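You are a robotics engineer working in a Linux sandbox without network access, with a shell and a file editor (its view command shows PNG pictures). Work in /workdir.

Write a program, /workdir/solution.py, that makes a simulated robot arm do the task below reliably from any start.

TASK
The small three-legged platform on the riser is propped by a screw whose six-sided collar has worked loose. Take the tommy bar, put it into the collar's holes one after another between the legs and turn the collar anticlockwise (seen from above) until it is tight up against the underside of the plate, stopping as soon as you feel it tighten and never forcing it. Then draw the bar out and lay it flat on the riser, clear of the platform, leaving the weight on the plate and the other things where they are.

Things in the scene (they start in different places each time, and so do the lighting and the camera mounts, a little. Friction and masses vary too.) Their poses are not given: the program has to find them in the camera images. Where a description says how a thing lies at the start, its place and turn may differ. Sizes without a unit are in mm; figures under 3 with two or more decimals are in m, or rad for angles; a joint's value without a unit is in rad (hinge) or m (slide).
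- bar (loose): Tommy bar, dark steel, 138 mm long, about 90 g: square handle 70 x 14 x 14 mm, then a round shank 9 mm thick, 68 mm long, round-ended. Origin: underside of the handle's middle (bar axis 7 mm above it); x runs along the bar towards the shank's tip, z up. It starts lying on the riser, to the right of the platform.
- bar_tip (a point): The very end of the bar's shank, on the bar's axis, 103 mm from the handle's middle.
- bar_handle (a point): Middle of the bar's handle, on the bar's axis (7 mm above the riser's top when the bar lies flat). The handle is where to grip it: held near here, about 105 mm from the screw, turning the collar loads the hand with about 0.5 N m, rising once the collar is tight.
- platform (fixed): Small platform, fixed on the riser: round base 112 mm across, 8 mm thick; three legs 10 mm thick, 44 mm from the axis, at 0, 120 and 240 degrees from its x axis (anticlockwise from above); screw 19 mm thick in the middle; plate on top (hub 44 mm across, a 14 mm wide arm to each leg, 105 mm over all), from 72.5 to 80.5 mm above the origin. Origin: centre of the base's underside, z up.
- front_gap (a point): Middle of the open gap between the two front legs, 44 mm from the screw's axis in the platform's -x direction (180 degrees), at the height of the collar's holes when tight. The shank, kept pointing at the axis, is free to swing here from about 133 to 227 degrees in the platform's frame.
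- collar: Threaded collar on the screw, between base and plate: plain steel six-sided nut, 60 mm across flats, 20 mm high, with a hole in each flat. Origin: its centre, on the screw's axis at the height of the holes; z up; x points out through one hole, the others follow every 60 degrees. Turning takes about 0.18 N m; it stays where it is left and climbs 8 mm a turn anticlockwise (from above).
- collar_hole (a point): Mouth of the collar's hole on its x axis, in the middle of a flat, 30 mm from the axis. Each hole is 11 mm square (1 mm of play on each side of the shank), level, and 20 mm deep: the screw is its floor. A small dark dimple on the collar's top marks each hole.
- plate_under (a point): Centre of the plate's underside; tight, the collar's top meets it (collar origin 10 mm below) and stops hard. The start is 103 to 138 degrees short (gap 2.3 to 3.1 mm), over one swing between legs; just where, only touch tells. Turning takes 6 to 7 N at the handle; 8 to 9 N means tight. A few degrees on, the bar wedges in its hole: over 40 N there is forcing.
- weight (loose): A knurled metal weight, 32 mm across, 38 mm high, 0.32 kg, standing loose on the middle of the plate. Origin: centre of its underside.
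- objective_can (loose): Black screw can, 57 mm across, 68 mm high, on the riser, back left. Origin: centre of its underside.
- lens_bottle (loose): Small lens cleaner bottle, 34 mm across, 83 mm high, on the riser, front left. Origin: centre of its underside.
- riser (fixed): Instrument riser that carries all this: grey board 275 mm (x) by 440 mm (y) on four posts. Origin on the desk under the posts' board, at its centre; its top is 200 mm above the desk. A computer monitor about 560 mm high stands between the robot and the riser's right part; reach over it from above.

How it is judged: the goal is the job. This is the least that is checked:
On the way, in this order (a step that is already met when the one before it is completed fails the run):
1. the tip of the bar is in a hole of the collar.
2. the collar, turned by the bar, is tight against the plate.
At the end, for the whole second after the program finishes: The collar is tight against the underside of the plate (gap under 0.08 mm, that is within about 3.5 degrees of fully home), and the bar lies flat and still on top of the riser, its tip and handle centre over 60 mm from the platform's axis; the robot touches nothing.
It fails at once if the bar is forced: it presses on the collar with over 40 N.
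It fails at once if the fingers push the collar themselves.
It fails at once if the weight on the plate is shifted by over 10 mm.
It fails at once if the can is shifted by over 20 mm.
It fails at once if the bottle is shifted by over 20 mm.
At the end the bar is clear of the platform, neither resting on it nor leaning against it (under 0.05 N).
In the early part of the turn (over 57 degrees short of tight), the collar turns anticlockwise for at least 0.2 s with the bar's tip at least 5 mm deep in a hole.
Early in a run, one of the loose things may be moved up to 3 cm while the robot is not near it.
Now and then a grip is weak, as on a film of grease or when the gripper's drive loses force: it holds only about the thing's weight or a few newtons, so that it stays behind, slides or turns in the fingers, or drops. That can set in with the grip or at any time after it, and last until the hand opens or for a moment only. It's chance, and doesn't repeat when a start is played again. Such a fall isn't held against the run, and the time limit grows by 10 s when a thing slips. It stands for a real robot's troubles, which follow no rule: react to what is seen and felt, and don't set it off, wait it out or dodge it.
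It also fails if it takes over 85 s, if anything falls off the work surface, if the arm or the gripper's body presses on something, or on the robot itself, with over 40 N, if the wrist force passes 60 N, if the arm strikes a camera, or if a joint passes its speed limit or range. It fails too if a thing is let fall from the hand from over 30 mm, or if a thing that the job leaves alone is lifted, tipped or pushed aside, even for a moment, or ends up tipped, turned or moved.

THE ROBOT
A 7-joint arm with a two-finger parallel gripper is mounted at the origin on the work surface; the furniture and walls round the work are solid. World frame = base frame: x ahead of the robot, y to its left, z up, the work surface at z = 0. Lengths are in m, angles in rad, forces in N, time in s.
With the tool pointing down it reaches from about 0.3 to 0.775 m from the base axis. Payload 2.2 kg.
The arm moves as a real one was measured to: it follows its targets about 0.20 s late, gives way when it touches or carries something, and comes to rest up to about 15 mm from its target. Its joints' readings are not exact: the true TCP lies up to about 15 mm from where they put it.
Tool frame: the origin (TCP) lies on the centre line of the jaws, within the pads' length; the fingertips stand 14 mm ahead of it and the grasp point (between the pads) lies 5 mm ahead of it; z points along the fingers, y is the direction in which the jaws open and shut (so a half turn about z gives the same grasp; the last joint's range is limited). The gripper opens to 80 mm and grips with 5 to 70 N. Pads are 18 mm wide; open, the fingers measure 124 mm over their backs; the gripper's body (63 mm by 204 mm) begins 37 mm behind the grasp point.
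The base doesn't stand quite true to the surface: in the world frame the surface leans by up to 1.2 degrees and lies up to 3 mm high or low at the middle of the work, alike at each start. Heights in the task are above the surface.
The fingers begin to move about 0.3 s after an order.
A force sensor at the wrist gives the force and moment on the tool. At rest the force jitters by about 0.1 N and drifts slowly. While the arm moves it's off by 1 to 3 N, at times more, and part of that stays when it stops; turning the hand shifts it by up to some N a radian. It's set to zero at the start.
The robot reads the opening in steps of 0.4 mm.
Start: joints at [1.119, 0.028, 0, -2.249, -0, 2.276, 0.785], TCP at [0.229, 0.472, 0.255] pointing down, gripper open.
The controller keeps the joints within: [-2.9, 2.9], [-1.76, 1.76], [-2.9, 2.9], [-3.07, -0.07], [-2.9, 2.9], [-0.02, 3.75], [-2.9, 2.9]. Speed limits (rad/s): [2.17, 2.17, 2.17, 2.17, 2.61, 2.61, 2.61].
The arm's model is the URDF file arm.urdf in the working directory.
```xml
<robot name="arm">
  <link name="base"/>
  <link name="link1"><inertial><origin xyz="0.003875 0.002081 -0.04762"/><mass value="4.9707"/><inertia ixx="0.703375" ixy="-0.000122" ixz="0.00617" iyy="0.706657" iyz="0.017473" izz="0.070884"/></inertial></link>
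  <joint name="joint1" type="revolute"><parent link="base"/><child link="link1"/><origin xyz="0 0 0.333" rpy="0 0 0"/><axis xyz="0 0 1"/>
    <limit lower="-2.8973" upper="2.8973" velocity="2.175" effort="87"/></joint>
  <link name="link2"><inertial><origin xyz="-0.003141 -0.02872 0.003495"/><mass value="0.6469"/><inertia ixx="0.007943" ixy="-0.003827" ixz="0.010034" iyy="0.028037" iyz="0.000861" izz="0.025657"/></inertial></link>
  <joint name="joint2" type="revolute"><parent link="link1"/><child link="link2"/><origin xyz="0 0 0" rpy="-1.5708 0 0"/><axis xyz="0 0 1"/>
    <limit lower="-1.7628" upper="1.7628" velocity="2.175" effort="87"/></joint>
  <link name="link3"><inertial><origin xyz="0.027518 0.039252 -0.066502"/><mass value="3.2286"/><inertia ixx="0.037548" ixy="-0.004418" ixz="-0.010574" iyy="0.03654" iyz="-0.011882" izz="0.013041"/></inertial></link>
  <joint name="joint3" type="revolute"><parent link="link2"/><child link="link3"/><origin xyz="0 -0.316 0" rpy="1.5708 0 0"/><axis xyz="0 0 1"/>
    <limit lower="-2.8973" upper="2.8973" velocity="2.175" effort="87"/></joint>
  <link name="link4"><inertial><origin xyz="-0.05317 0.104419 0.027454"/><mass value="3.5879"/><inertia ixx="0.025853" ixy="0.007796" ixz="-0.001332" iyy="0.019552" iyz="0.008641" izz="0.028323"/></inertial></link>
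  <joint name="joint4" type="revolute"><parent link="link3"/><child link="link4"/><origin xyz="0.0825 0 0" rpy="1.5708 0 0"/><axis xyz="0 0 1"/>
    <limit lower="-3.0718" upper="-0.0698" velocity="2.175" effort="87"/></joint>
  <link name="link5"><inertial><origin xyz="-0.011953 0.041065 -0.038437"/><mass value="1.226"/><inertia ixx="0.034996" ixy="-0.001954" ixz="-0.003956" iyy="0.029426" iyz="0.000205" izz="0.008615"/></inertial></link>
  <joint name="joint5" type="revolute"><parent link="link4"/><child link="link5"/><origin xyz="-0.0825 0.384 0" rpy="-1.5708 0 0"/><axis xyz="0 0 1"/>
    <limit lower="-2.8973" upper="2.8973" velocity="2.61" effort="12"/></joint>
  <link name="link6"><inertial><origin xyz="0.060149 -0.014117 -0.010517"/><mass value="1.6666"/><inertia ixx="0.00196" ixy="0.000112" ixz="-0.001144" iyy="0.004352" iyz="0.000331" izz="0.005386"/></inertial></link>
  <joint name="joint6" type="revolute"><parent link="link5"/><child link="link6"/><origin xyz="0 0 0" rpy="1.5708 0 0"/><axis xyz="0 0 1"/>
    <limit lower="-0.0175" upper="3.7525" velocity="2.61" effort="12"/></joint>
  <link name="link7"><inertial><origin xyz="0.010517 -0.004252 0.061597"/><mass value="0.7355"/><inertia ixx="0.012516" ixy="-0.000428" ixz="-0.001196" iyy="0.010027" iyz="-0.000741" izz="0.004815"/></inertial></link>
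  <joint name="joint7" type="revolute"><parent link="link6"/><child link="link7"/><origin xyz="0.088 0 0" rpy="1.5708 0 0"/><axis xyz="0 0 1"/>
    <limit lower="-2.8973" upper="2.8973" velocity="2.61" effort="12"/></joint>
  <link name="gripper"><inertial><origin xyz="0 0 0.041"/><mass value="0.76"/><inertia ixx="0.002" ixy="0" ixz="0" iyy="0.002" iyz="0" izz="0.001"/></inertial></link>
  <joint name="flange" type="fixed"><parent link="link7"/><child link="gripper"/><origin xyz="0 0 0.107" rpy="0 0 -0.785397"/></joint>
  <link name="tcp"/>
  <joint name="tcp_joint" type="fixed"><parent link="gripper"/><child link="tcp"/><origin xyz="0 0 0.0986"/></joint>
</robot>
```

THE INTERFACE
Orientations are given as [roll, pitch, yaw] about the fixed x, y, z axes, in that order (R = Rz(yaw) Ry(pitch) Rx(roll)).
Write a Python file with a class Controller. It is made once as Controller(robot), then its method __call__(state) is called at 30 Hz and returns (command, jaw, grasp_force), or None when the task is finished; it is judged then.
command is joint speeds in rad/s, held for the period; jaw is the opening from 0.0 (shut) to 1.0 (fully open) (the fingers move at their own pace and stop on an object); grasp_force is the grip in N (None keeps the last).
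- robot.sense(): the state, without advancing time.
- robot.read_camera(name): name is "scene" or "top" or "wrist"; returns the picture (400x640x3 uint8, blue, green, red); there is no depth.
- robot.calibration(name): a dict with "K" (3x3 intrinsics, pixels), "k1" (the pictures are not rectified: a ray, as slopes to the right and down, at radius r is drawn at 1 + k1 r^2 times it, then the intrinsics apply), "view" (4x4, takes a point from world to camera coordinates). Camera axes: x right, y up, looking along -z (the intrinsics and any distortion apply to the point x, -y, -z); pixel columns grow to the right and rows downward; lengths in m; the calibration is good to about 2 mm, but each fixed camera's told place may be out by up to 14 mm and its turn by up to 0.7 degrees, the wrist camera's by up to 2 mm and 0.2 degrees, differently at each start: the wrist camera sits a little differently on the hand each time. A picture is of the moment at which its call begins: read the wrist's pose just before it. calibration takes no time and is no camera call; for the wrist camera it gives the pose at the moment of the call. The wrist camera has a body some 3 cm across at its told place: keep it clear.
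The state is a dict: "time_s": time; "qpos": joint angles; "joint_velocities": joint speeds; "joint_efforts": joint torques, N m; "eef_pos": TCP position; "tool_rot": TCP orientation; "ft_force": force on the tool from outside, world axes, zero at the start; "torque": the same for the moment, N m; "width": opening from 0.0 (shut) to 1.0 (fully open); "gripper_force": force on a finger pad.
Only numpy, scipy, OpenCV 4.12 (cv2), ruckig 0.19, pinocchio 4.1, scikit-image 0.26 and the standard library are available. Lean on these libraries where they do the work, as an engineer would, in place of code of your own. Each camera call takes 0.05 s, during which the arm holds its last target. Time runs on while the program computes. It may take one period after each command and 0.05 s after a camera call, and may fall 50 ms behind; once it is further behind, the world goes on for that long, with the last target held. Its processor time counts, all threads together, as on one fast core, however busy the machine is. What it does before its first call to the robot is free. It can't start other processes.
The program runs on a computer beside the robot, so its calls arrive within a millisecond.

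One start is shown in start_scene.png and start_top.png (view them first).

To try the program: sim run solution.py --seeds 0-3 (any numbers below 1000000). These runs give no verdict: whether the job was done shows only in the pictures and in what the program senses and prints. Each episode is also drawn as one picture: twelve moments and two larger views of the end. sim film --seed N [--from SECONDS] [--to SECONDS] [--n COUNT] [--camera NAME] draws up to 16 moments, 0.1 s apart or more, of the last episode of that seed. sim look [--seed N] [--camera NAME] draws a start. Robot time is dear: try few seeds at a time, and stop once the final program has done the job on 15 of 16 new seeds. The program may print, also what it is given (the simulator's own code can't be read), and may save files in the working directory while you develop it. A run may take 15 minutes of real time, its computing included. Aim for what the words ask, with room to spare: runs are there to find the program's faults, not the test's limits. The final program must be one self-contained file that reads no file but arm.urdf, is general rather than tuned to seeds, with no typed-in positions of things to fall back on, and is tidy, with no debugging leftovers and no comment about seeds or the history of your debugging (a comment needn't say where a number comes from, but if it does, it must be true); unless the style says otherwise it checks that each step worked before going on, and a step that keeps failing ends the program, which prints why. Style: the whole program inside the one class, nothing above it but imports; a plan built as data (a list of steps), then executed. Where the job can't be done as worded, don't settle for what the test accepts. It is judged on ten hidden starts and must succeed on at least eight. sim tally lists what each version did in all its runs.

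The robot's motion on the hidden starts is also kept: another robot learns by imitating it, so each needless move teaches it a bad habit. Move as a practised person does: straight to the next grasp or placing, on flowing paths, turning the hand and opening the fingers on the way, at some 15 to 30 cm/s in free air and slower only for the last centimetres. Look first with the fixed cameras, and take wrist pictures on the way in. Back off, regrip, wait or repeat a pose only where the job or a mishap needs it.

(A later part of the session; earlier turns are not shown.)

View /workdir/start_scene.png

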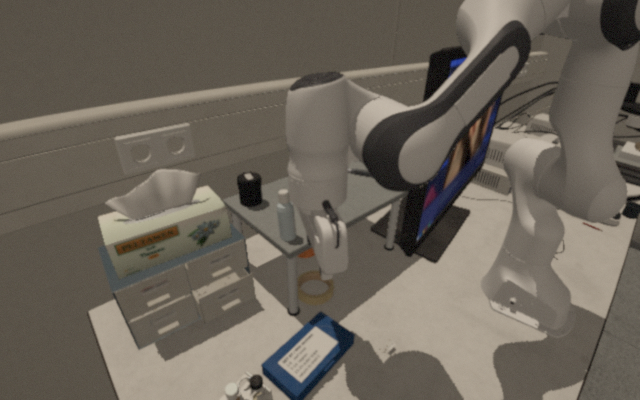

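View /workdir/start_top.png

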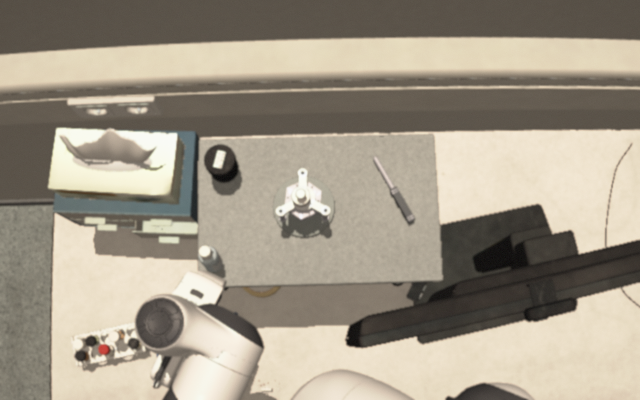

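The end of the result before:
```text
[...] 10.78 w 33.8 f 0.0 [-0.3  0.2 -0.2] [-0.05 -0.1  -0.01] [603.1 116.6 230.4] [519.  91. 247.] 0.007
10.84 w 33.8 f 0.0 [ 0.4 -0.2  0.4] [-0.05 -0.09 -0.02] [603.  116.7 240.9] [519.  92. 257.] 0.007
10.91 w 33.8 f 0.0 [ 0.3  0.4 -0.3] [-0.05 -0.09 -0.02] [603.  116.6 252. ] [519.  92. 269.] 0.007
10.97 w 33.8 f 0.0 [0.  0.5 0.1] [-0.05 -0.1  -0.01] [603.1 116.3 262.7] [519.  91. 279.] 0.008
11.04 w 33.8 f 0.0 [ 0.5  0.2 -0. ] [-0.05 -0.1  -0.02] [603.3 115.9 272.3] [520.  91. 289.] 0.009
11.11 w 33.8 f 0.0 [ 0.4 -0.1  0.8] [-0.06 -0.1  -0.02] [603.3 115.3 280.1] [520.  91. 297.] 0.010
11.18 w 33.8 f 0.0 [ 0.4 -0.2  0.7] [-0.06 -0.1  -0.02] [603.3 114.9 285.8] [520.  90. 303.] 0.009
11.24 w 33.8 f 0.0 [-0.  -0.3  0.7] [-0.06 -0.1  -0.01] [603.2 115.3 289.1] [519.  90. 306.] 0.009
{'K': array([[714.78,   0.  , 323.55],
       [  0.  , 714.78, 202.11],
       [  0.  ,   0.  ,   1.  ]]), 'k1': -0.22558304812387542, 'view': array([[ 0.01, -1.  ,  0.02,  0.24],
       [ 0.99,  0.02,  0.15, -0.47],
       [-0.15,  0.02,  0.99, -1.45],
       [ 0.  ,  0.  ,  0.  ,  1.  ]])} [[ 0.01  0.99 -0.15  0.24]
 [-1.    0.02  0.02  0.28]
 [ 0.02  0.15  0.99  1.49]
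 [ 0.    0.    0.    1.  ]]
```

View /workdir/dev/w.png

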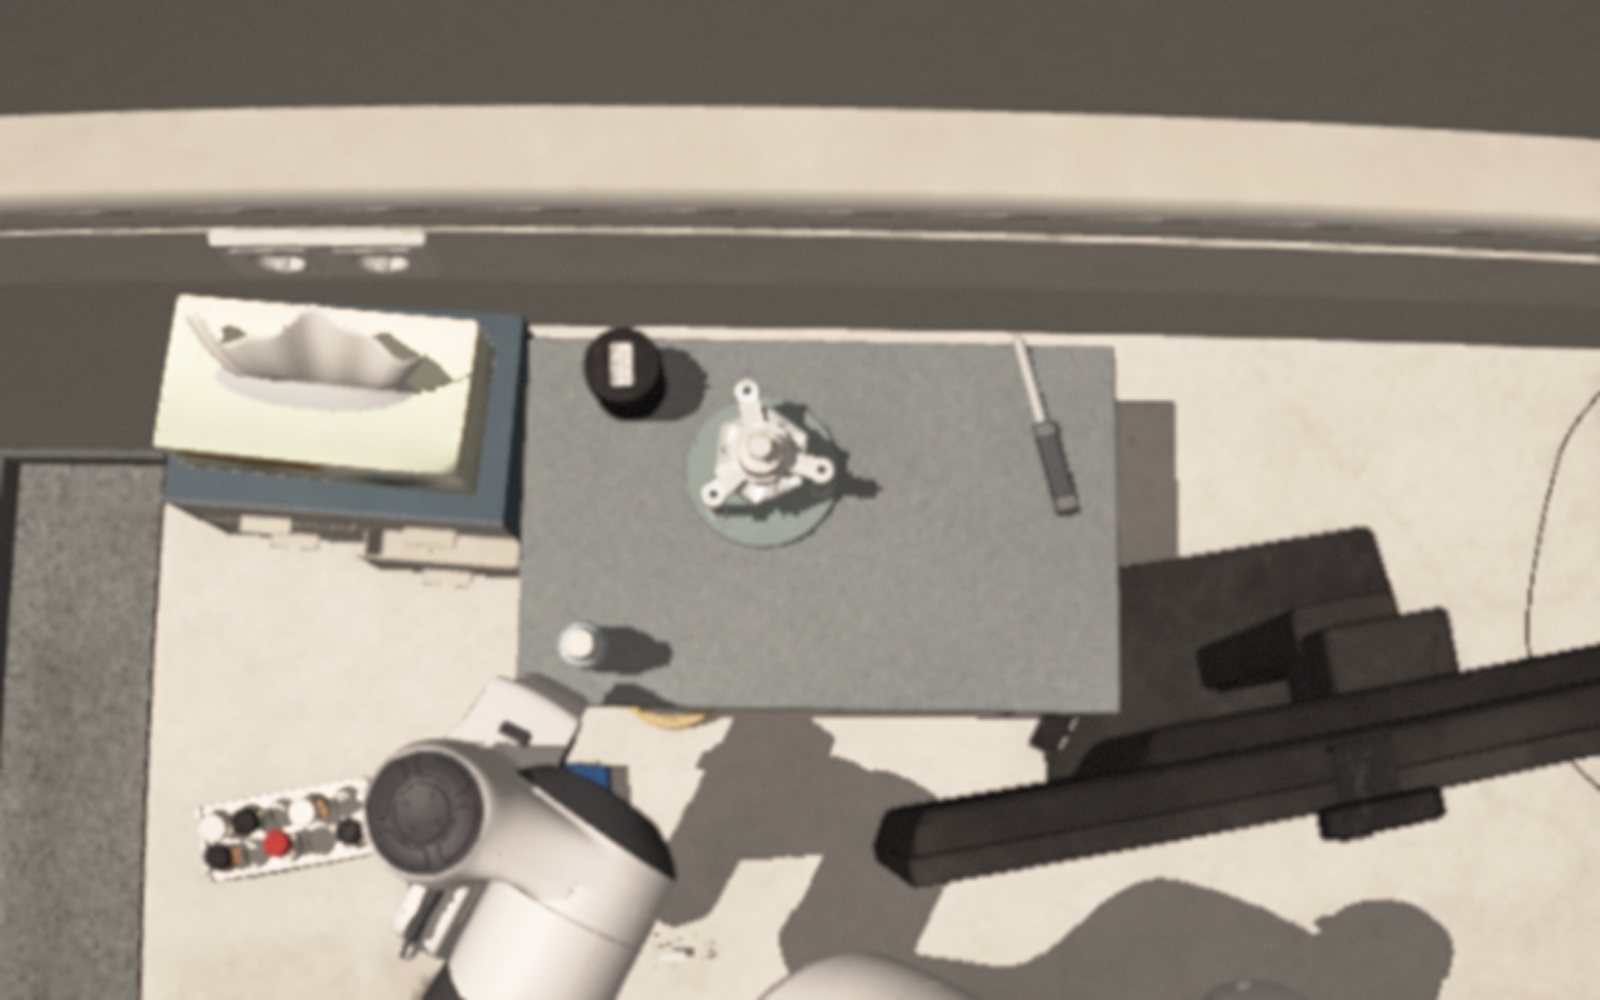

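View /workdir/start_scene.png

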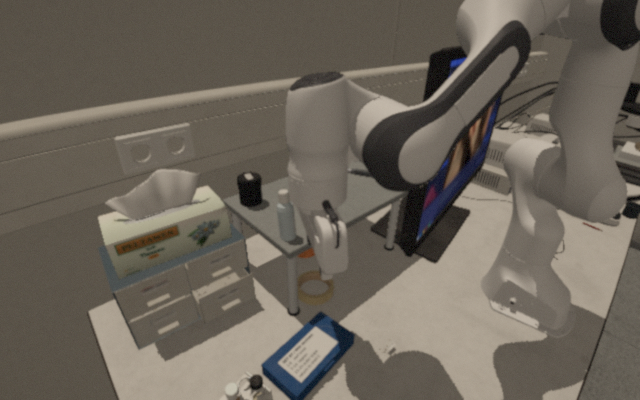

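```bash
cd /workdir && cat > dev/a53.py <<'EOF'
from dev.show import *
import matplotlib;matplotlib.use('Agg')
EOF
python -c "import matplotlib" ; sed -n 1,12p dev/show.py; cat > dev/a53.py <<'EOF'
import pickle,glob,cv2,numpy as np,pinocchio as pin
from solution import Controller as C
np.set_printoptions(precision=0,suppress=True,linewidth=220)
pr=pickle.load(open(glob.glob('dev/probe_*.pkl')[0],'rb'));cal=pr['top'][1]
S=[]
for f,cl,bar,loose in pickle.load(open('dev/starts.pkl','rb')):
    c=C(None);v=c.View(cv2.imread(f,0).astype(np.float32),cal['K'],cal['k1'],pin.SE3(np.diag([1.,-1,-1,1])@cal['view']))
    fd=c._find_legs(v,c._under_camera(v,.2805),(.3,.45),.001)
    sh=cl[15:17]-fd[0][:2]
    im,seen,tw=c._plan_view(v,np.array([.63-sh[0],.12-sh[1],.34]),(.12,.05),.001)
    p=np.median(im,axis=0);S.append(np.tile(p,(12,1)))
    tip=cl[15:18]+bar[0]+.103*c._ahead(bar[1])
    print(f,'axis',cl[15:17]*1e3,'tip',tip[:2]*1e3,'h %.0f'%np.degrees(bar[1]))
S=np.vstack(S);S=np.uint8(np.clip((S-3)/2.6*255,0,255))
cv2.imwrite('dev/w.png',cv2.resize(S,None,fx=5,fy=1.6,interpolation=cv2.INTER_NEAREST))
EOF
python -m dev.a53 | sort -k6,6 -n -t'[' -k3 | tail -42
```

View /workdir/dev/w.png

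```text
from dev.col import *
import sys
def load(n): return pickle.load(open('dev/runs/%03d.pkl'%int(n),'rb'))
if __name__=='__main__':
    log,pics,_=load(sys.argv[1])
    if len(sys.argv)>2: log=[l for l in log if float(sys.argv[2])<=l['st']['time_s']<=float(sys.argv[3])]
    g=lambda k:np.array([l['st'][k] for l in log]);G=lambda k:np.array([l[k] for l in log]);t=g('time_s')
    T=np.array([l['turn'] or [np.nan]*8 for l in log]);tip=G('tip');d=G('axis')-tip[:,:3,3];ax=tip[:,:3,0]
    rel=np.c_[(d[:,:2]*ax[:,:2]).sum(1),d[:,0]*ax[:,1]-d[:,1]*ax[:,0],-d[:,2]-.061].clip(-.008,.042)*1e3
    rows=[('speed',np.linalg.norm(np.gradient(g('eef_pos'),t,axis=0),axis=1)),('tip back,side,up',rel),('F',g('ft_force')),('M',g('torque')),('width,grip',np.c_[(g('width')*80).clip(0,20),g('gripper_force')/5]),('clr',[clr(l['st']['qpos']+l['cal'][:7]).min() for l in log])]
    if np.isfinite(T).any(): rows+=[('cmdF,F,wedge/.011,lead deg,ease',np.c_[T[:,3:5],T[:,5]/.011,np.degrees(T[:,2]-T[:,1]),np.degrees(T[:,7])]),('bearing,rate',np.degrees(T[:,[1,6]]))]
    plot(t,rows,H=175)
pics/look_11.png axis [442. 273.] tip [489. 163.] h 35
pics/look_18.png axis [490. 280.] tip [496. 164.] h 40
pics/look_6.png axis [488. 314.] tip [496. 169.] h 35
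pics/look_9.png axis [449. 315.] tip [498. 154.] h 45
pics/look_32.png axis [435. 336.] tip [501. 141.] h 40
pics/look_25.png axis [441. 293.] tip [502. 119.] h 30
pics/look_27.png axis [478. 301.] tip [505. 137.] h 25
pics/look_36.png axis [429. 272.] tip [505. 129.] h 30
pics/look_14.png axis [446. 328.] tip [508. 176.] h 35
pics/look_26.png axis [442. 280.] tip [510. 122.] h 25
pics/look_38.png axis [468. 300.] tip [517. 144.] h 30
pics/look_8.png axis [478. 331.] tip [518. 107.] h 20
pics/look_29.png axis [432. 314.] tip [521. 138.] h 40
pics/look_30.png axis [453. 226.] tip [523. 102.] h 15
pics/look_37.png axis [493. 227.] tip [523. 104.] h 20
pics/look_35.png axis [453. 225.] tip [524. 126.] h 15
pics/look_5.png axis [497. 273.] tip [525. 186.] h 40
pics/look_34.png axis [433. 328.] tip [526. 187.] h 30
pics/look_40.png axis [448. 287.] tip [527.  91.] h 5
pics/look_15.png axis [450. 273.] tip [530. 169.] h 35
pics/look_10.png axis [467. 226.] tip [531. 164.] h 35
pics/look_28.png axis [480. 277.] tip [532. 196.] h 25
pics/look_31.png axis [471. 266.] tip [535. 114.] h 5
pics/look_7.png axis [517. 311.] tip [537. 187.] h 35
pics/look_21.png axis [469. 245.] tip [539. 108.] h 10
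pics/look_3.png axis [507. 315.] tip [541. 165.] h 25
pics/look_12.png axis [467. 249.] tip [543. 171.] h 20
pics/look_16.png axis [502. 226.] tip [543. 143.] h 35
pics/look_2.png axis [443. 233.] tip [544. 142.] h 25
pics/look_20.png axis [463. 318.] tip [545. 137.] h 20
pics/look_19.png axis [446. 350.] tip [551. 203.] h 35
pics/look_17.png axis [463. 237.] tip [553. 152.] h 35
pics/look_39.png axis [465. 321.] tip [554. 131.] h 15
pics/look_4.png axis [498. 254.] tip [555. 163.] h 50
pics/look_33.png axis [466. 260.] tip [556. 163.] h 35
pics/look_22.png axis [451. 280.] tip [559. 114.] h 20
pics/look_23.png axis [474. 244.] tip [565. 169.] h 35
pics/look_24.png axis [479. 317.] tip [565. 159.] h 20
pics/look_13.png axis [466. 334.] tip [573. 144.] h 25
pics/look_1.png axis [505. 260.] tip [578. 111.] h 25
Traceback (most recent call last):
  File "<string>", line 1, in <module>
    import matplotlib
ModuleNotFoundError: No module named 'matplotlib'
```

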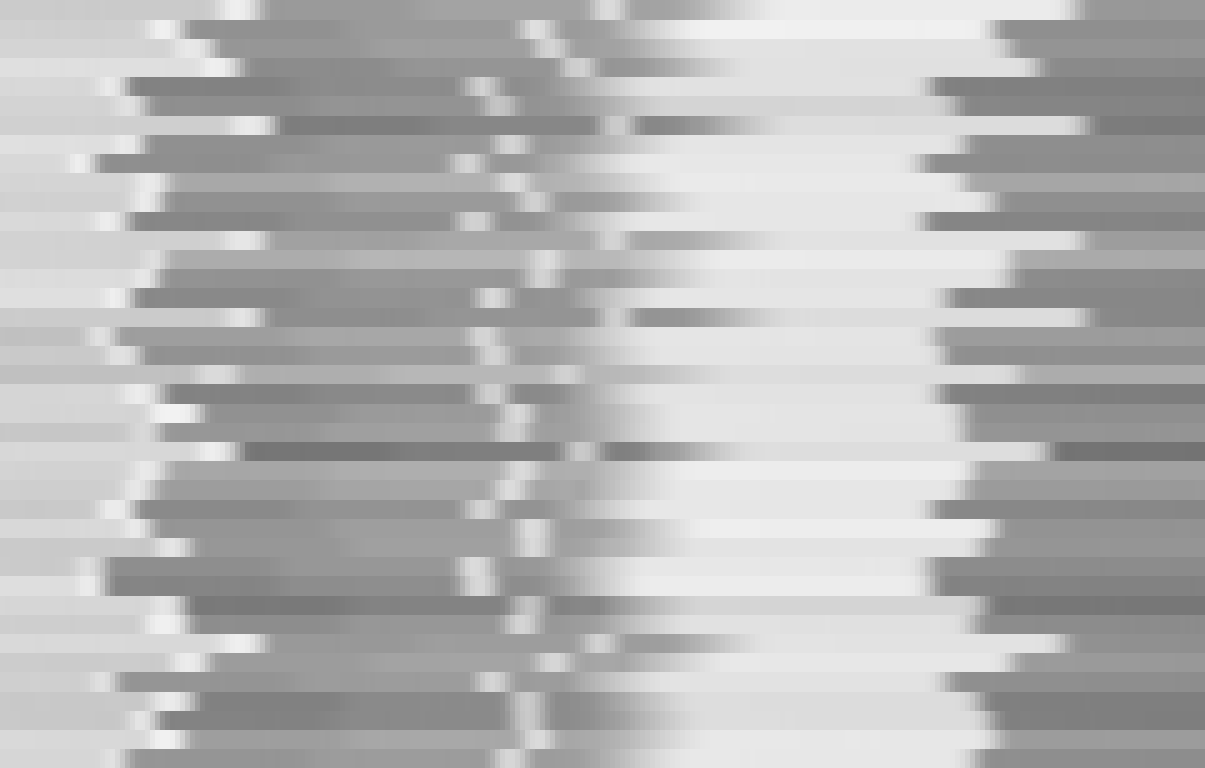

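```bash
cd /workdir && cat > dev/a54.py <<'EOF'
import pickle,glob,cv2,numpy as np,pinocchio as pin
from solution import Controller as C
np.set_printoptions(precision=0,suppress=True,linewidth=220)
S=[]
for f in sorted(glob.glob('dev/runs/*.pkl'))[4:]:
  try:
    log,pics,(wm,ta)=pickle.load(open(f,'rb'));cal=pics[0]['c']
    c=C(None);v=c.View(cv2.cvtColor(pics[0]['im'],6).astype(np.float32),cal['K'],cal['k1'],pin.SE3(np.diag([1.,-1,-1,1])@cal['view']))
    sh=log[-1]['axis']-ta
    out=[]
    for y in (.1,.2):
      im,seen,tw=c._plan_view(v,np.array([.63-sh[0],y-sh[1],.34]),(.12,.04),.001)
      p=np.median(im,axis=0)
      far=70+np.argmin(np.gradient(p)[70:]);r=p-np.maximum(np.roll(p,6),np.roll(p,-6));line=far-110+np.argmax(r[far-110:far-70])
      out+=[510+far,510+line]
    S.append(np.tile(p,(12,1)))
    e,w=c._find_monitor(v)
    print(f,sh*1e3,out,(e+sh[:2])*1e3,log[-1]['axis']*1e3)
  except Exception as e: print(f,e)
S=np.vstack(S);S=np.uint8(np.clip((S-3)/2.6*255,0,255))
cv2.imwrite('dev/w.png',cv2.resize(S,None,fx=5,fy=1.6,interpolation=cv2.INTER_NEAREST))
EOF
python -m dev.a54; sim look --seed 50 --camera scene
```

```text
dev/runs/004.pkl too many values to unpack (expected 2)
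dev/runs/005.pkl [-1. -9.  1.] [np.int64(707), np.int64(615), np.int64(707), np.int64(615)] [215. 208.] [471. 254. 201.]
dev/runs/006.pkl [16. -1. -1.] [np.int64(711), np.int64(619), np.int64(710), np.int64(618)] [216. 212.] [443. 276. 199.]
dev/runs/007.pkl [  1. -14.   2.] [np.int64(713), np.int64(619), np.int64(711), np.int64(618)] [216. 210.] [451. 324. 202.]
dev/runs/008.pkl [  1. -15.   2.] [np.int64(713), np.int64(620), np.int64(711), np.int64(618)] [216. 210.] [451. 324. 202.]
dev/runs/009.pkl [-10. -16.   1.] [np.int64(710), np.int64(617), np.int64(709), np.int64(617)] [218. 206.] [456. 346. 201.]
dev/runs/010.pkl [-10. -16.   1.] [np.int64(710), np.int64(617), np.int64(708), np.int64(616)] [218. 206.] [455. 346. 201.]
dev/runs/011.pkl [-10. -16.   0.] [np.int64(710), np.int64(617), np.int64(708), np.int64(616)] [218. 206.] [455. 346. 200.]
dev/runs/012.pkl [4. 5. 2.] [np.int64(711), np.int64(618), np.int64(710), np.int64(618)] [219. 208.] [438. 272. 202.]
dev/runs/013.pkl [-2.  0.  2.] [np.int64(711), np.int64(618), np.int64(710), np.int64(618)] [208. 211.] [447. 227. 202.]
dev/runs/014.pkl [ 1. 10.  2.] [np.int64(711), np.int64(619), np.int64(709), np.int64(618)] [207. 216.] [458. 315. 202.]
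dev/runs/015.pkl [-2.  9.  1.] [np.int64(707), np.int64(615), np.int64(708), np.int64(615)] [209. 214.] [472. 249. 201.]
dev/runs/016.pkl [-2.  0.  2.] [np.int64(711), np.int64(618), np.int64(710), np.int64(618)] [208. 210.] [447. 226. 202.]
dev/runs/017.pkl [ 3. -2.  2.] [np.int64(707), np.int64(616), np.int64(705), np.int64(615)] [214. 210.] [429. 316. 202.]
dev/runs/018.pkl [ 0. -4.  2.] [np.int64(706), np.int64(615), np.int64(707), np.int64(615)] [215. 210.] [470. 218. 202.]
dev/runs/019.pkl [-1.  0.  2.] [np.int64(711), np.int64(618), np.int64(710), np.int64(618)] [208. 210.] [447. 226. 202.]
dev/runs/020.pkl [-13.  -3.   1.] [np.int64(711), np.int64(618), np.int64(711), np.int64(618)] [210. 213.] [443. 232. 201.]
dev/runs/021.pkl attempt to get argmax of an empty sequence
dev/runs/022.pkl [  3. -10.   1.] [np.int64(709), np.int64(616), np.int64(708), np.int64(616)] [215. 215.] [455. 299. 201.]
dev/runs/023.pkl [12.  8.  2.] [np.int64(706), np.int64(615), np.int64(706), np.int64(615)] [209. 215.] [476. 295. 202.]
picture: /workdir/pics/look_41.png
```

```bash
cd /workdir && cat > dev/e51.py <<'EOF'
from dev.ed import Ed
e=Ed()
e.rep('''    MONITOR_HALF = 0.019
''','''    MONITOR_HALF = 0.019
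    DUCT_TOP, DUCT_DEPTH = 0.27, 0.057  # the cable duct that juts out from the wall behind the riser
''')
e.rep('''    def _find_can(self''','''    def _find_duct(self, view, y):
        """The x of the cable duct's face; the duct's top shows as a light band that ends sharply at the wall."""
        centre = self._under_camera(view, self.RISER_TOP + self.DUCT_TOP)
        image, _, to_work = self._plan_view(view, np.r_[centre[0] + 0.15, y, centre[2]], (0.2, 0.04), 0.002)
        profile = np.median(image, axis=0)
        band = np.minimum(np.roll(profile, 3), np.roll(profile, 15))
        wall = 40 + (band - np.maximum(np.roll(profile, -3), np.roll(profile, 35)))[40:-10].argmax()
        wall += np.gradient(profile)[wall - 5:wall + 6].argmin() - 5
        return to_work(wall, 0)[0] - self.DUCT_DEPTH

    def _find_can(self''')
e.rep('''        self.monitor = end - self.axis[:2], way
''','''        self.monitor = end - self.axis[:2], way
        self.duct = self._find_duct(view, bar[0][1]) - self.axis[0]
''')
e.rep('''        """The things on the riser as balls (x, y, z, radius): the platform's, and the can's and bottle's."""
        heads = self._leg_heads(self.cal)
        platform = [[*(head - [0, 0, drop]), 0.0085] for head in heads for drop in (0.006, 0.022, 0.038, 0.06)]
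        platform += [[*(0.7 * head + 0.3 * heads.mean(axis=0) - [0, 0, 0.006]), 0.009] for head in heads]
        platform += [[*(self.axis + [0, 0, z]), r] for z, r in ((0.06, 0.035), (0.105, 0.019))]
''','''        """Obstacles as balls (x, y, z, radius): the platform's and a huge one for the duct; the can's and bottle's."""
        heads = self._leg_heads(self.cal)
        fixed = [[*(head - [0, 0, drop]), 0.0085] for head in heads for drop in (0.006, 0.022, 0.038, 0.06)]
        fixed += [[*(0.7 * head + 0.3 * heads.mean(axis=0) - [0, 0, 0.006]), 0.009] for head in heads]
        fixed += [[*(self.axis + [0, 0, z]), r] for z, r in ((0.06, 0.035), (0.105, 0.019))]
        fixed += [[*(self.axis + [self.duct + 100, 0, 0]), 100]]
''')
e.rep("return np.array(platform), np.reshape","return np.array(fixed), np.reshape")
e.rep('''    def _choose_place(self''','''    def _duct_room(self, place):
        """The gap between the duct's face and the tip of the bar that is held at these coordinates."""
        return self.axis[0] + self.duct - (place["aim"] - place["back"] * self._ahead(place["heading"]))[0]

    def _choose_place(self''')
e.rep('''            cost = effort + 20''','''            if not taking:
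                gap = min(gap, self._duct_room(place))
            cost = effort + 20''')
e.rep('''        """Lifts the bar and brings its tip before a hole."""
        heading = self._next_hole(np.radians(1.5))
''','''        """Lifts the bar, drawing it back if its tip lies under the duct, and brings the tip before a hole."""
        heading = self._next_hole(np.radians(1.5))
        self._move(0.55, aim=self.goal["aim"] - [max(0.014 - self._duct_room(self.goal), 0), 0, 0])
''')
e.rep('''        self._see_bar((yield from self._look()))
        grasp, self.opening = self._choose_place(self.bar)
        rest''','''        seen = self._see_bar((yield from self._look()))
        grasp, self.opening = self._choose_place(self.bar)
        rest''')
e.rep('''        if not self._see_bar((yield from self._look())):
            self._brake()''','''        if not self._see_bar((yield from self._look())) and not seen:
            self._brake()''')
e.save()
EOF
python -m dev.e51; awk 'length>120' solution.py
cat > dev/a55.py <<'EOF'
import pickle,glob,cv2,numpy as np,pinocchio as pin
from solution import Controller as C
np.set_printoptions(precision=1,suppress=True,linewidth=220)
def V(im,cal): return C.View(im.astype(np.float32),cal['K'],cal['k1'],pin.SE3(np.diag([1.,-1,-1,1])@cal['view']))
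out=[]
for f in sorted(glob.glob('dev/runs/*.pkl'))[5:]:
    log,pics,(wm,ta)=pickle.load(open(f,'rb'));c=C(None);v=V(cv2.cvtColor(pics[0]['im'],6),pics[0]['c'])
    sh=log[-1]['axis']-ta;out.append([c._find_duct(v,y)+sh[0] for y in (.05,.2)])
print(1e3*np.array(out).T)
cal=pickle.load(open(glob.glob('dev/probe_*.pkl')[0],'rb'))['top'][1]
print(1e3*np.array([c._find_duct(V(cv2.imread('pics/look_%d.png'%k,0),cal),.12)-c._find_monitor(V(cv2.imread('pics/look_%d.png'%k,0),cal))[0][0]+.212 for k in range(1,41)]))
# planner on the far-back start
src=open('solution.py').read().replace("fine[last[best]]))","fine[last[best]],room[best]))").replace("self.last_heading = max(","self.last_heading,self.room = max(")
g={};exec(src,g)
log,pics,(wm,ta)=pickle.load(open('dev/runs/023.pkl','rb'))
for dx in (-.03,-.015,0,.01):
    c=g['Controller'](None);c.cal=log[-1]['cal'];c.loose={'can':np.array([.064,.1]),'bottle':np.array([-.135,.124])};c.monitor=np.array([.2092,.2154])-c.axis[:2],np.array([.175,-.984]);c.duct=.598-c.axis[0]
    c.bar=np.array([.0271+dx,-.2055,.007]),np.radians(14.7)
    gr,op=c._choose_place(c.bar);c.goal=gr;c._choose_swing();pl,_=c._choose_place(c.bar,gr['hold']);B=np.vstack(c._balls())
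    print(dx,gr['hold']*1e3,op,np.degrees(gr['heading']),'hand',c._hand_room(c._pose(gr),op,B),np.degrees([c.lean,c.lean_from,c.first_heading,c.last_heading]),c.room,'lay',c._duct_room(pl),c._hand_room(c._pose(pl),op,B))
# failed look
log,pics,(wm,ta)=pickle.load(open('dev/runs/022.pkl','rb'));p=pics[7];c=C(None);c.cal=p['cal'];c.top_axis=ta;c.wrist_mount=pin.SE3(wm);c.state=p['st']
v=c.View(cv2.cvtColor(p['im'],6).astype(np.float32),p['c']['K'],p['c']['k1'],c._wrist_from_work(c.cal))
fr=c._tip_frame(c.axis+p['bar'][0],p['bar'][1])
for r in (.045,.012,.004): print([None if (s:=c._find_stripes(v,fr,e,r,.8*r)) is None else s*1e3 for e in (1,0,-1)])
print(c._bar_by_stripes(v,c.axis+p['bar'][0],p['bar'][1]))
cv2.imwrite('dev/w.png',cv2.resize(p['im'][150:300,260:410],None,fx=5,fy=5))
EOF
python -m dev.a55
```

```text
[[594.3 600.  601.5 601.6 598.6 598.6 598.4 599.2 600.4 603.3 596.  600.3 598.6 597.5 600.6 600.7 599.3 597.5 598.4]
 [596.3 598.  599.5 599.6 596.6 596.6 596.4 597.2 600.4 601.3 596.  600.3 596.6 597.5 600.6 598.7 597.3 597.5 598.4]]
[607.8 592.3 595.6 605.5 581.6 585.3 610.7 588.9 579.6 587.7 595.9 580.2 610.1 598.3 596.8 584.1 610.2 582.1 584.9 600.3 584.9 590.3 587.1 603.3 587.7 590.  581.  594.6 594.3 580.9 581.7 593.1 593.1 606.  598.4 585.9
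 592.3 594.2 594.2 589.8]
-0.03 [88.   0.  10.8  0.   0. ] 0.04 14.7 hand 0.020095213730783712 [ 26.  -10.  -28.3  38.9] 0.013942483885044262 lay 0.025537445967137806 0.020095213730783712
-0.015 [88.   0.  10.8  0.   0. ] 0.056 14.7 hand 0.007111279272123738 [ 26.  -10.  -28.3  38.9] 0.013942483885038947 lay 0.014473656339265228 0.008263023835340277
0 [104.    0.   10.8   0.    0. ] 0.056 14.7 hand 0.007594846165133617 [ 26.  -10.  -26.3  34.8] 0.0127260787761217 lay 0.014446798031961139 0.021362194669762857
0.01 [114.    0.   10.8   0.    0. ] 0.056 14.7 hand 0.0072721603987275785 [ 35.  -10.  -22.2  38.9] 0.012786746682924167 lay 0.015289158422636562 0.030797824080337932
[array([-0.1,  1. ,  0. ]), array([27.9,  1. ,  0. ]), None]
[array([-0.1,  1. ,  0. ]), None, None]
[array([-0.1,  1. ,  0. ]), None, None]
None
```

View /workdir/dev/w.png

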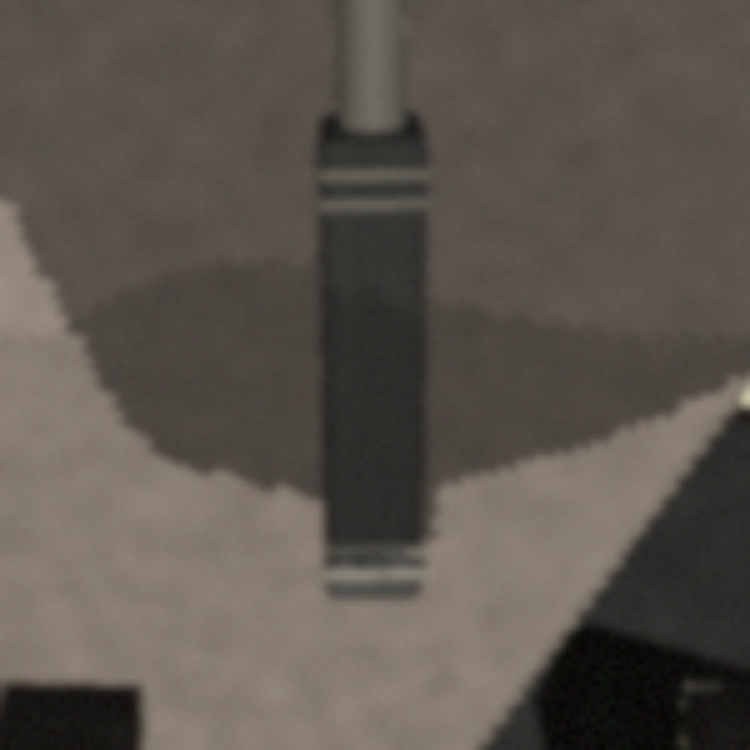

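```bash
cd /workdir && cat > dev/a56.py <<'EOF'
import pickle,glob,cv2,numpy as np,pinocchio as pin,sys
from solution import Controller as C
np.set_printoptions(precision=1,suppress=True,linewidth=220)
rng=np.random.default_rng(0)
for n in (21,22,23,18,14):
    log,pics,(wm,ta)=pickle.load(open('dev/runs/%03d.pkl'%n,'rb'))
    p=[p for p in pics if p['step']=='_carry'][-1 if n!=23 else 0];c=C(None)
    g=cv2.cvtColor(p['im'],6).astype(np.float32);v=c.View(g,p['c']['K'],p['c']['k1'],pin.SE3.Identity())
    c.tip_in_camera=(pin.exp6(p['cal'][9:15])*pin.SE3(wm)).inverse()*c._held(p['goal']['hold'])
    for _ in range(2): c.tip_in_camera=c.tip_in_camera*pin.SE3(np.eye(3),c._shift_in_hand(v))
    u,r=c._project(v,c.tip_in_camera.act(np.array([.028-.103,0,.007])))
    print(n,g[int(r)-10:int(r)+11,int(u)])
    for k in (1.8,2.5):
      for slope in (0,.3):
        o=[]
        for d in range(-14,15):
            Y,X=np.mgrid[:400,:640];m=cv2.GaussianBlur(np.float32(Y+slope*(X-u)<r+d),(0,0),1)
            s=c._shift_in_hand(v._replace(grey=np.clip(g*(1+(k-1)*m),0,255)))
            o.append('  --' if s is None else '%4.1f'%(s[0]*1e3))
        print(k,slope,*o)
EOF
python -m dev.a56
```

```text
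21 [31. 34. 37. 54. 75. 84. 81. 62. 42. 34. 36. 35. 40. 48. 68. 80. 79. 68. 47. 34. 31.]
1.8 0 -0.0 -0.0 -0.1 -0.2 -0.2 -0.1  0.1  0.2  0.2  0.2  0.1 -0.0 -0.1 -0.2 -0.2 -0.2 -0.0  0.1  0.2  0.2  0.1  0.1  0.0  0.0  0.0  0.0  0.0  0.0  0.0
1.8 0.3 -0.0 -0.0 -0.0 -0.0  0.0  0.0  0.0 -0.0 -0.0 -0.0 -0.0 -0.0  0.0  0.0  0.0  0.0  0.0  0.0  0.0  0.0  0.0  0.0  0.0  0.0  0.0  0.0  0.0  0.0  0.0
2.5 0 -0.0 -0.1 -0.2 -0.3 -0.4 -0.4   --  0.5  0.4  0.2  0.1 -0.0 -0.1 -0.3 -0.3 -0.4   --  0.4  0.4  0.3  0.2  0.1  0.0  0.0  0.0  0.0  0.0 -0.0 -0.0
2.5 0.3 -0.1 -0.1 -0.0 -0.0 -0.0 -0.0 -0.0 -0.0 -0.0 -0.0 -0.0 -0.0  0.0  0.0  0.1  0.0  0.0  0.0  0.0  0.0  0.1  0.1  0.1  0.1  0.0  0.0  0.0  0.0  0.0
22 [35. 39. 42. 46. 61. 77. 77. 68. 51. 41. 39. 37. 39. 45. 56. 78. 79. 74. 55. 38. 42.]
1.8 0 -0.0 -0.0 -0.1 -0.2 -0.3 -0.3 -0.1  0.3  0.4  0.3  0.2  0.1 -0.1 -0.2 -0.3 -0.3 -0.2  0.1  0.3  0.3  0.2  0.1  0.0  0.0  0.0  0.0  0.0  0.0  0.0
1.8 0.3 -0.1 -0.1 -0.0 -0.0 -0.0  0.0  0.0 -0.0 -0.0 -0.0 -0.0  0.0  0.0  0.0  0.0  0.0  0.0  0.0  0.0  0.0  0.0  0.0  0.0  0.0  0.0  0.0  0.0  0.0  0.0
2.5 0 -0.0 -0.1 -0.2 -0.3 -0.4   --   --   --  0.6  0.4  0.2  0.1 -0.1 -0.2 -0.4 -0.5   --   --  0.5  0.4  0.2  0.1  0.0  0.0 -0.0 -0.0 -0.0 -0.0 -0.0
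2.5 0.3 -0.1 -0.1 -0.1 -0.0 -0.0 -0.0 -0.0 -0.0 -0.1 -0.1 -0.0  0.0  0.0  0.0  0.1  0.1  0.0  0.0  0.0  0.0  0.1  0.1  0.0  0.0  0.0  0.0  0.0  0.0 -0.0
23 [42. 44. 44. 55. 76. 91. 96. 86. 62. 47. 44. 43. 45. 50. 65. 87. 94. 84. 66. 49. 45.]
1.8 0 -0.0 -0.0 -0.1 -0.2 -0.3 -0.3 -0.1  0.2  0.3  0.2  0.1  0.0 -0.1 -0.1 -0.2 -0.3 -0.2  0.1  0.3  0.3  0.2  0.1  0.0  0.0  0.0  0.0  0.0 -0.0 -0.0
1.8 0.3 -0.1 -0.0 -0.0 -0.0 -0.0  0.0 -0.0 -0.0 -0.0 -0.0 -0.0 -0.0  0.0  0.0  0.1  0.0  0.0  0.0  0.0  0.0  0.0  0.0  0.0  0.0  0.0  0.0  0.0  0.0  0.0
2.5 0 -0.0 -0.1 -0.2 -0.3 -0.4 -0.6   --   --  0.5  0.3  0.2  0.1 -0.1 -0.2 -0.4 -0.5   --   --  0.5  0.4  0.3  0.1  0.1  0.0  0.0  0.0  0.0 -0.0 -0.0
2.5 0.3 -0.1 -0.1 -0.1 -0.0 -0.0 -0.0 -0.0 -0.0 -0.1 -0.1 -0.0 -0.0  0.0  0.1  0.1  0.1  0.1  0.0  0.0  0.1  0.1  0.1  0.1  0.0  0.0  0.0  0.0  0.0  0.0
18 [ 53.  50.  56.  69.  92. 100.  88.  72.  56.  52.  52.  53.  53.  65.  86.  95.  94.  80.  60.  52.  52.]
1.8 0 -0.0 -0.1 -0.2 -0.3 -0.4 -0.4   --  0.5  0.4  0.2  0.1 -0.0 -0.1 -0.3 -0.4 -0.4   --  0.4  0.4  0.3  0.2  0.1  0.0  0.0  0.0  0.0  0.0  0.0  0.0
1.8 0.3 -0.1 -0.1 -0.1 -0.1 -0.0 -0.0 -0.0 -0.0 -0.1 -0.1 -0.0  0.0  0.0  0.1  0.1  0.1  0.1  0.1  0.1  0.1  0.1  0.1  0.1  0.1  0.1  0.1  0.0  0.0  0.0
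2.5 0 -0.1 -0.2 -0.3 -0.5 -0.7   --   --  0.8  0.5  0.3  0.1 -0.0 -0.2 -0.4 -0.6   --   --   --  0.6  0.4  0.2  0.1  0.0  0.0  0.0  0.0  0.0  0.0  0.0
2.5 0.3 -0.1 -0.2 -0.2 -0.1 -0.1 -0.1 -0.1 -0.1 -0.1 -0.1 -0.0 -0.0  0.1  0.1  0.1  0.1  0.1  0.1  0.1  0.1  0.2  0.2  0.1  0.1  0.1  0.1  0.0  0.0  0.0
14 [43. 44. 43. 51. 66. 81. 86. 76. 56. 45. 42. 43. 41. 44. 59. 79. 84. 77. 59. 45. 44.]
1.8 0 -0.0 -0.0 -0.1 -0.2 -0.3 -0.3   --  0.3  0.4  0.3  0.2  0.1 -0.1 -0.2 -0.3 -0.3 -0.2  0.1  0.3  0.3  0.2  0.1  0.0  0.0  0.0  0.0  0.0 -0.0 -0.0
1.8 0.3 -0.0 -0.0 -0.0 -0.0  0.0  0.0  0.0 -0.0 -0.0 -0.0 -0.0 -0.0  0.0  0.0  0.1  0.1  0.0  0.0  0.0  0.0  0.0  0.0  0.0  0.0  0.0  0.0  0.0  0.0  0.0
2.5 0 -0.0 -0.1 -0.2 -0.3 -0.5   --   --   --  0.6  0.4  0.2  0.1 -0.1 -0.2 -0.4 -0.5   --   --   --  0.4  0.3  0.1  0.1  0.0  0.0  0.0  0.0  0.0  0.0
2.5 0.3 -0.0 -0.0 -0.1 -0.0  0.0  0.0 -0.0 -0.0 -0.1 -0.1 -0.0 -0.0 -0.0  0.0  0.1  0.1  0.1  0.0  0.0  0.0  0.0  0.0  0.0  0.0  0.0  0.0  0.0  0.0  0.0
```

```bash
cd /workdir && cat > dev/e52.py <<'EOF'
from dev.ed import Ed
e=Ed()
e.rep('''    def _check_hold(self):''','''    def _stripe_in_place(self, view):
        """Whether either stripe at the held handle's front is where it was; a shadow's edge may blur the other."""
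        middle = np.array([self.HANDLE_TO_STRIPES - self.HANDLE_TO_TIP, 0, self.BAR_HALF])
        profile = self._plan_view(view._replace(from_work=self.tip_in_camera), middle, 0.005, 0.00025)[0].mean(axis=0)
        ridge = profile - np.maximum(np.roll(profile, 7), np.roll(profile, -7))
        slope = np.abs(np.roll(profile, 2) - np.roll(profile, -2))
        return bool(np.any((ridge > 0.25 + slope)[[12, 28]]))

    def _check_hold(self):''')
e.rep('''            shift = self._shift_in_hand((yield from self._watch_platform()))
            if shift is not None and abs(shift[0]) < 0.00055:
                self.tip_in_camera = self.tip_in_camera * pin.SE3(np.eye(3), shift * [0, 0.3, 0])
                return
''','''            view = yield from self._watch_platform()
            shift = self._shift_in_hand(view)
            if shift is not None and abs(shift[0]) < 0.00055:
                self.tip_in_camera = self.tip_in_camera * pin.SE3(np.eye(3), shift * [0, 0.3, 0])
                return
            if (shift is None or abs(shift[0]) < 0.001) and self._stripe_in_place(view):
                return
''')
e.save()
s=open('dev/a56.py').read()
s=s.replace("""            s=c._shift_in_hand(v._replace(grey=np.clip(g*(1+(k-1)*m),0,255)))
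            o.append('  --' if s is None else '%4.1f'%(s[0]*1e3))""","""            w=v._replace(grey=np.clip(g*(1+(k-1)*m),0,255));s=c._shift_in_hand(w)
            o.append(('  --' if s is None else '%4.1f'%(s[0]*1e3))+('' if c._stripe_in_place(w) else '!'))""").replace('(0,.3)','(0,)')
s+='''    T=c.tip_in_camera;o=[]
    for d in np.arange(-1,1.01,.1):
        c.tip_in_camera=T*pin.SE3(np.eye(3),np.array([d*1e-3,0,0]));o.append('%.1f'%d if c._stripe_in_place(v) else '.')
    print('accepts',*o)
'''
open('dev/a56.py','w').write(s)
EOF
python -m dev.e52; python -m dev.a56;  awk 'length>120' solution.py
```

```text
21 [31. 34. 37. 54. 75. 84. 81. 62. 42. 34. 36. 35. 40. 48. 68. 80. 79. 68. 47. 34. 31.]
1.8 0 -0.0 -0.0 -0.1 -0.2 -0.2 -0.1  0.1  0.2  0.2  0.2  0.1 -0.0 -0.1 -0.2 -0.2 -0.2 -0.0  0.1  0.2  0.2  0.1  0.1  0.0  0.0  0.0  0.0  0.0  0.0  0.0
2.5 0 -0.0 -0.1 -0.2 -0.3 -0.4 -0.4   --  0.5  0.4  0.2  0.1 -0.0 -0.1 -0.3 -0.3 -0.4   --  0.4  0.4  0.3  0.2  0.1  0.0  0.0  0.0  0.0  0.0 -0.0 -0.0
accepts . . . . . . -0.4 -0.3 -0.2 -0.1 -0.0 0.1 0.2 0.3 . . . . . . .
22 [35. 39. 42. 46. 61. 77. 77. 68. 51. 41. 39. 37. 39. 45. 56. 78. 79. 74. 55. 38. 42.]
1.8 0 -0.0 -0.0 -0.1 -0.2 -0.3 -0.3 -0.1  0.3  0.4  0.3  0.2  0.1 -0.1 -0.2 -0.3 -0.3 -0.2  0.1  0.3  0.3  0.2  0.1  0.0  0.0  0.0  0.0  0.0  0.0  0.0
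2.5 0 -0.0 -0.1 -0.2 -0.3 -0.4   --   --   --  0.6  0.4  0.2  0.1 -0.1 -0.2 -0.4 -0.5   --   --  0.5  0.4  0.2  0.1  0.0  0.0 -0.0 -0.0 -0.0 -0.0 -0.0
accepts . . . . . . . -0.3 -0.2 -0.1 -0.0 0.1 0.2 . . . . . . . .
23 [42. 44. 44. 55. 76. 91. 96. 86. 62. 47. 44. 43. 45. 50. 65. 87. 94. 84. 66. 49. 45.]
1.8 0 -0.0 -0.0 -0.1 -0.2 -0.3 -0.3 -0.1  0.2  0.3  0.2  0.1  0.0 -0.1 -0.1 -0.2 -0.3 -0.2  0.1  0.3  0.3  0.2  0.1  0.0  0.0  0.0  0.0  0.0 -0.0 -0.0
2.5 0 -0.0 -0.1 -0.2 -0.3 -0.4 -0.6   --   --  0.5  0.3  0.2  0.1 -0.1 -0.2 -0.4 -0.5   --   --  0.5  0.4  0.3  0.1  0.1  0.0  0.0  0.0  0.0 -0.0 -0.0
accepts . . . . . . . -0.3 -0.2 -0.1 -0.0 0.1 0.2 0.3 . . . . . . .
18 [ 53.  50.  56.  69.  92. 100.  88.  72.  56.  52.  52.  53.  53.  65.  86.  95.  94.  80.  60.  52.  52.]
1.8 0 -0.0 -0.1 -0.2 -0.3 -0.4 -0.4   --  0.5  0.4  0.2  0.1 -0.0 -0.1 -0.3 -0.4 -0.4   --  0.4  0.4  0.3  0.2  0.1  0.0  0.0  0.0  0.0  0.0  0.0  0.0
2.5 0 -0.1 -0.2 -0.3 -0.5 -0.7   --   --  0.8  0.5  0.3  0.1 -0.0 -0.2 -0.4 -0.6   --   --   --  0.6  0.4  0.2  0.1  0.0  0.0  0.0  0.0  0.0  0.0  0.0
accepts . . . . . . . -0.3 -0.2 -0.1 -0.0 0.1 0.2 . . . . . . . .
14 [43. 44. 43. 51. 66. 81. 86. 76. 56. 45. 42. 43. 41. 44. 59. 79. 84. 77. 59. 45. 44.]
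1.8 0 -0.0 -0.0 -0.1 -0.2 -0.3 -0.3   --  0.3  0.4  0.3  0.2  0.1 -0.1 -0.2 -0.3 -0.3 -0.2  0.1  0.3  0.3  0.2  0.1  0.0  0.0  0.0  0.0  0.0 -0.0 -0.0
2.5 0 -0.0 -0.1 -0.2 -0.3 -0.5   --   --   --  0.6  0.4  0.2  0.1 -0.1 -0.2 -0.4 -0.5   --   --   --  0.4  0.3  0.1  0.1  0.0  0.0  0.0  0.0  0.0  0.0
accepts . . . . . . . -0.3 -0.2 -0.1 -0.0 0.1 0.2 0.3 . . . . . . .
```

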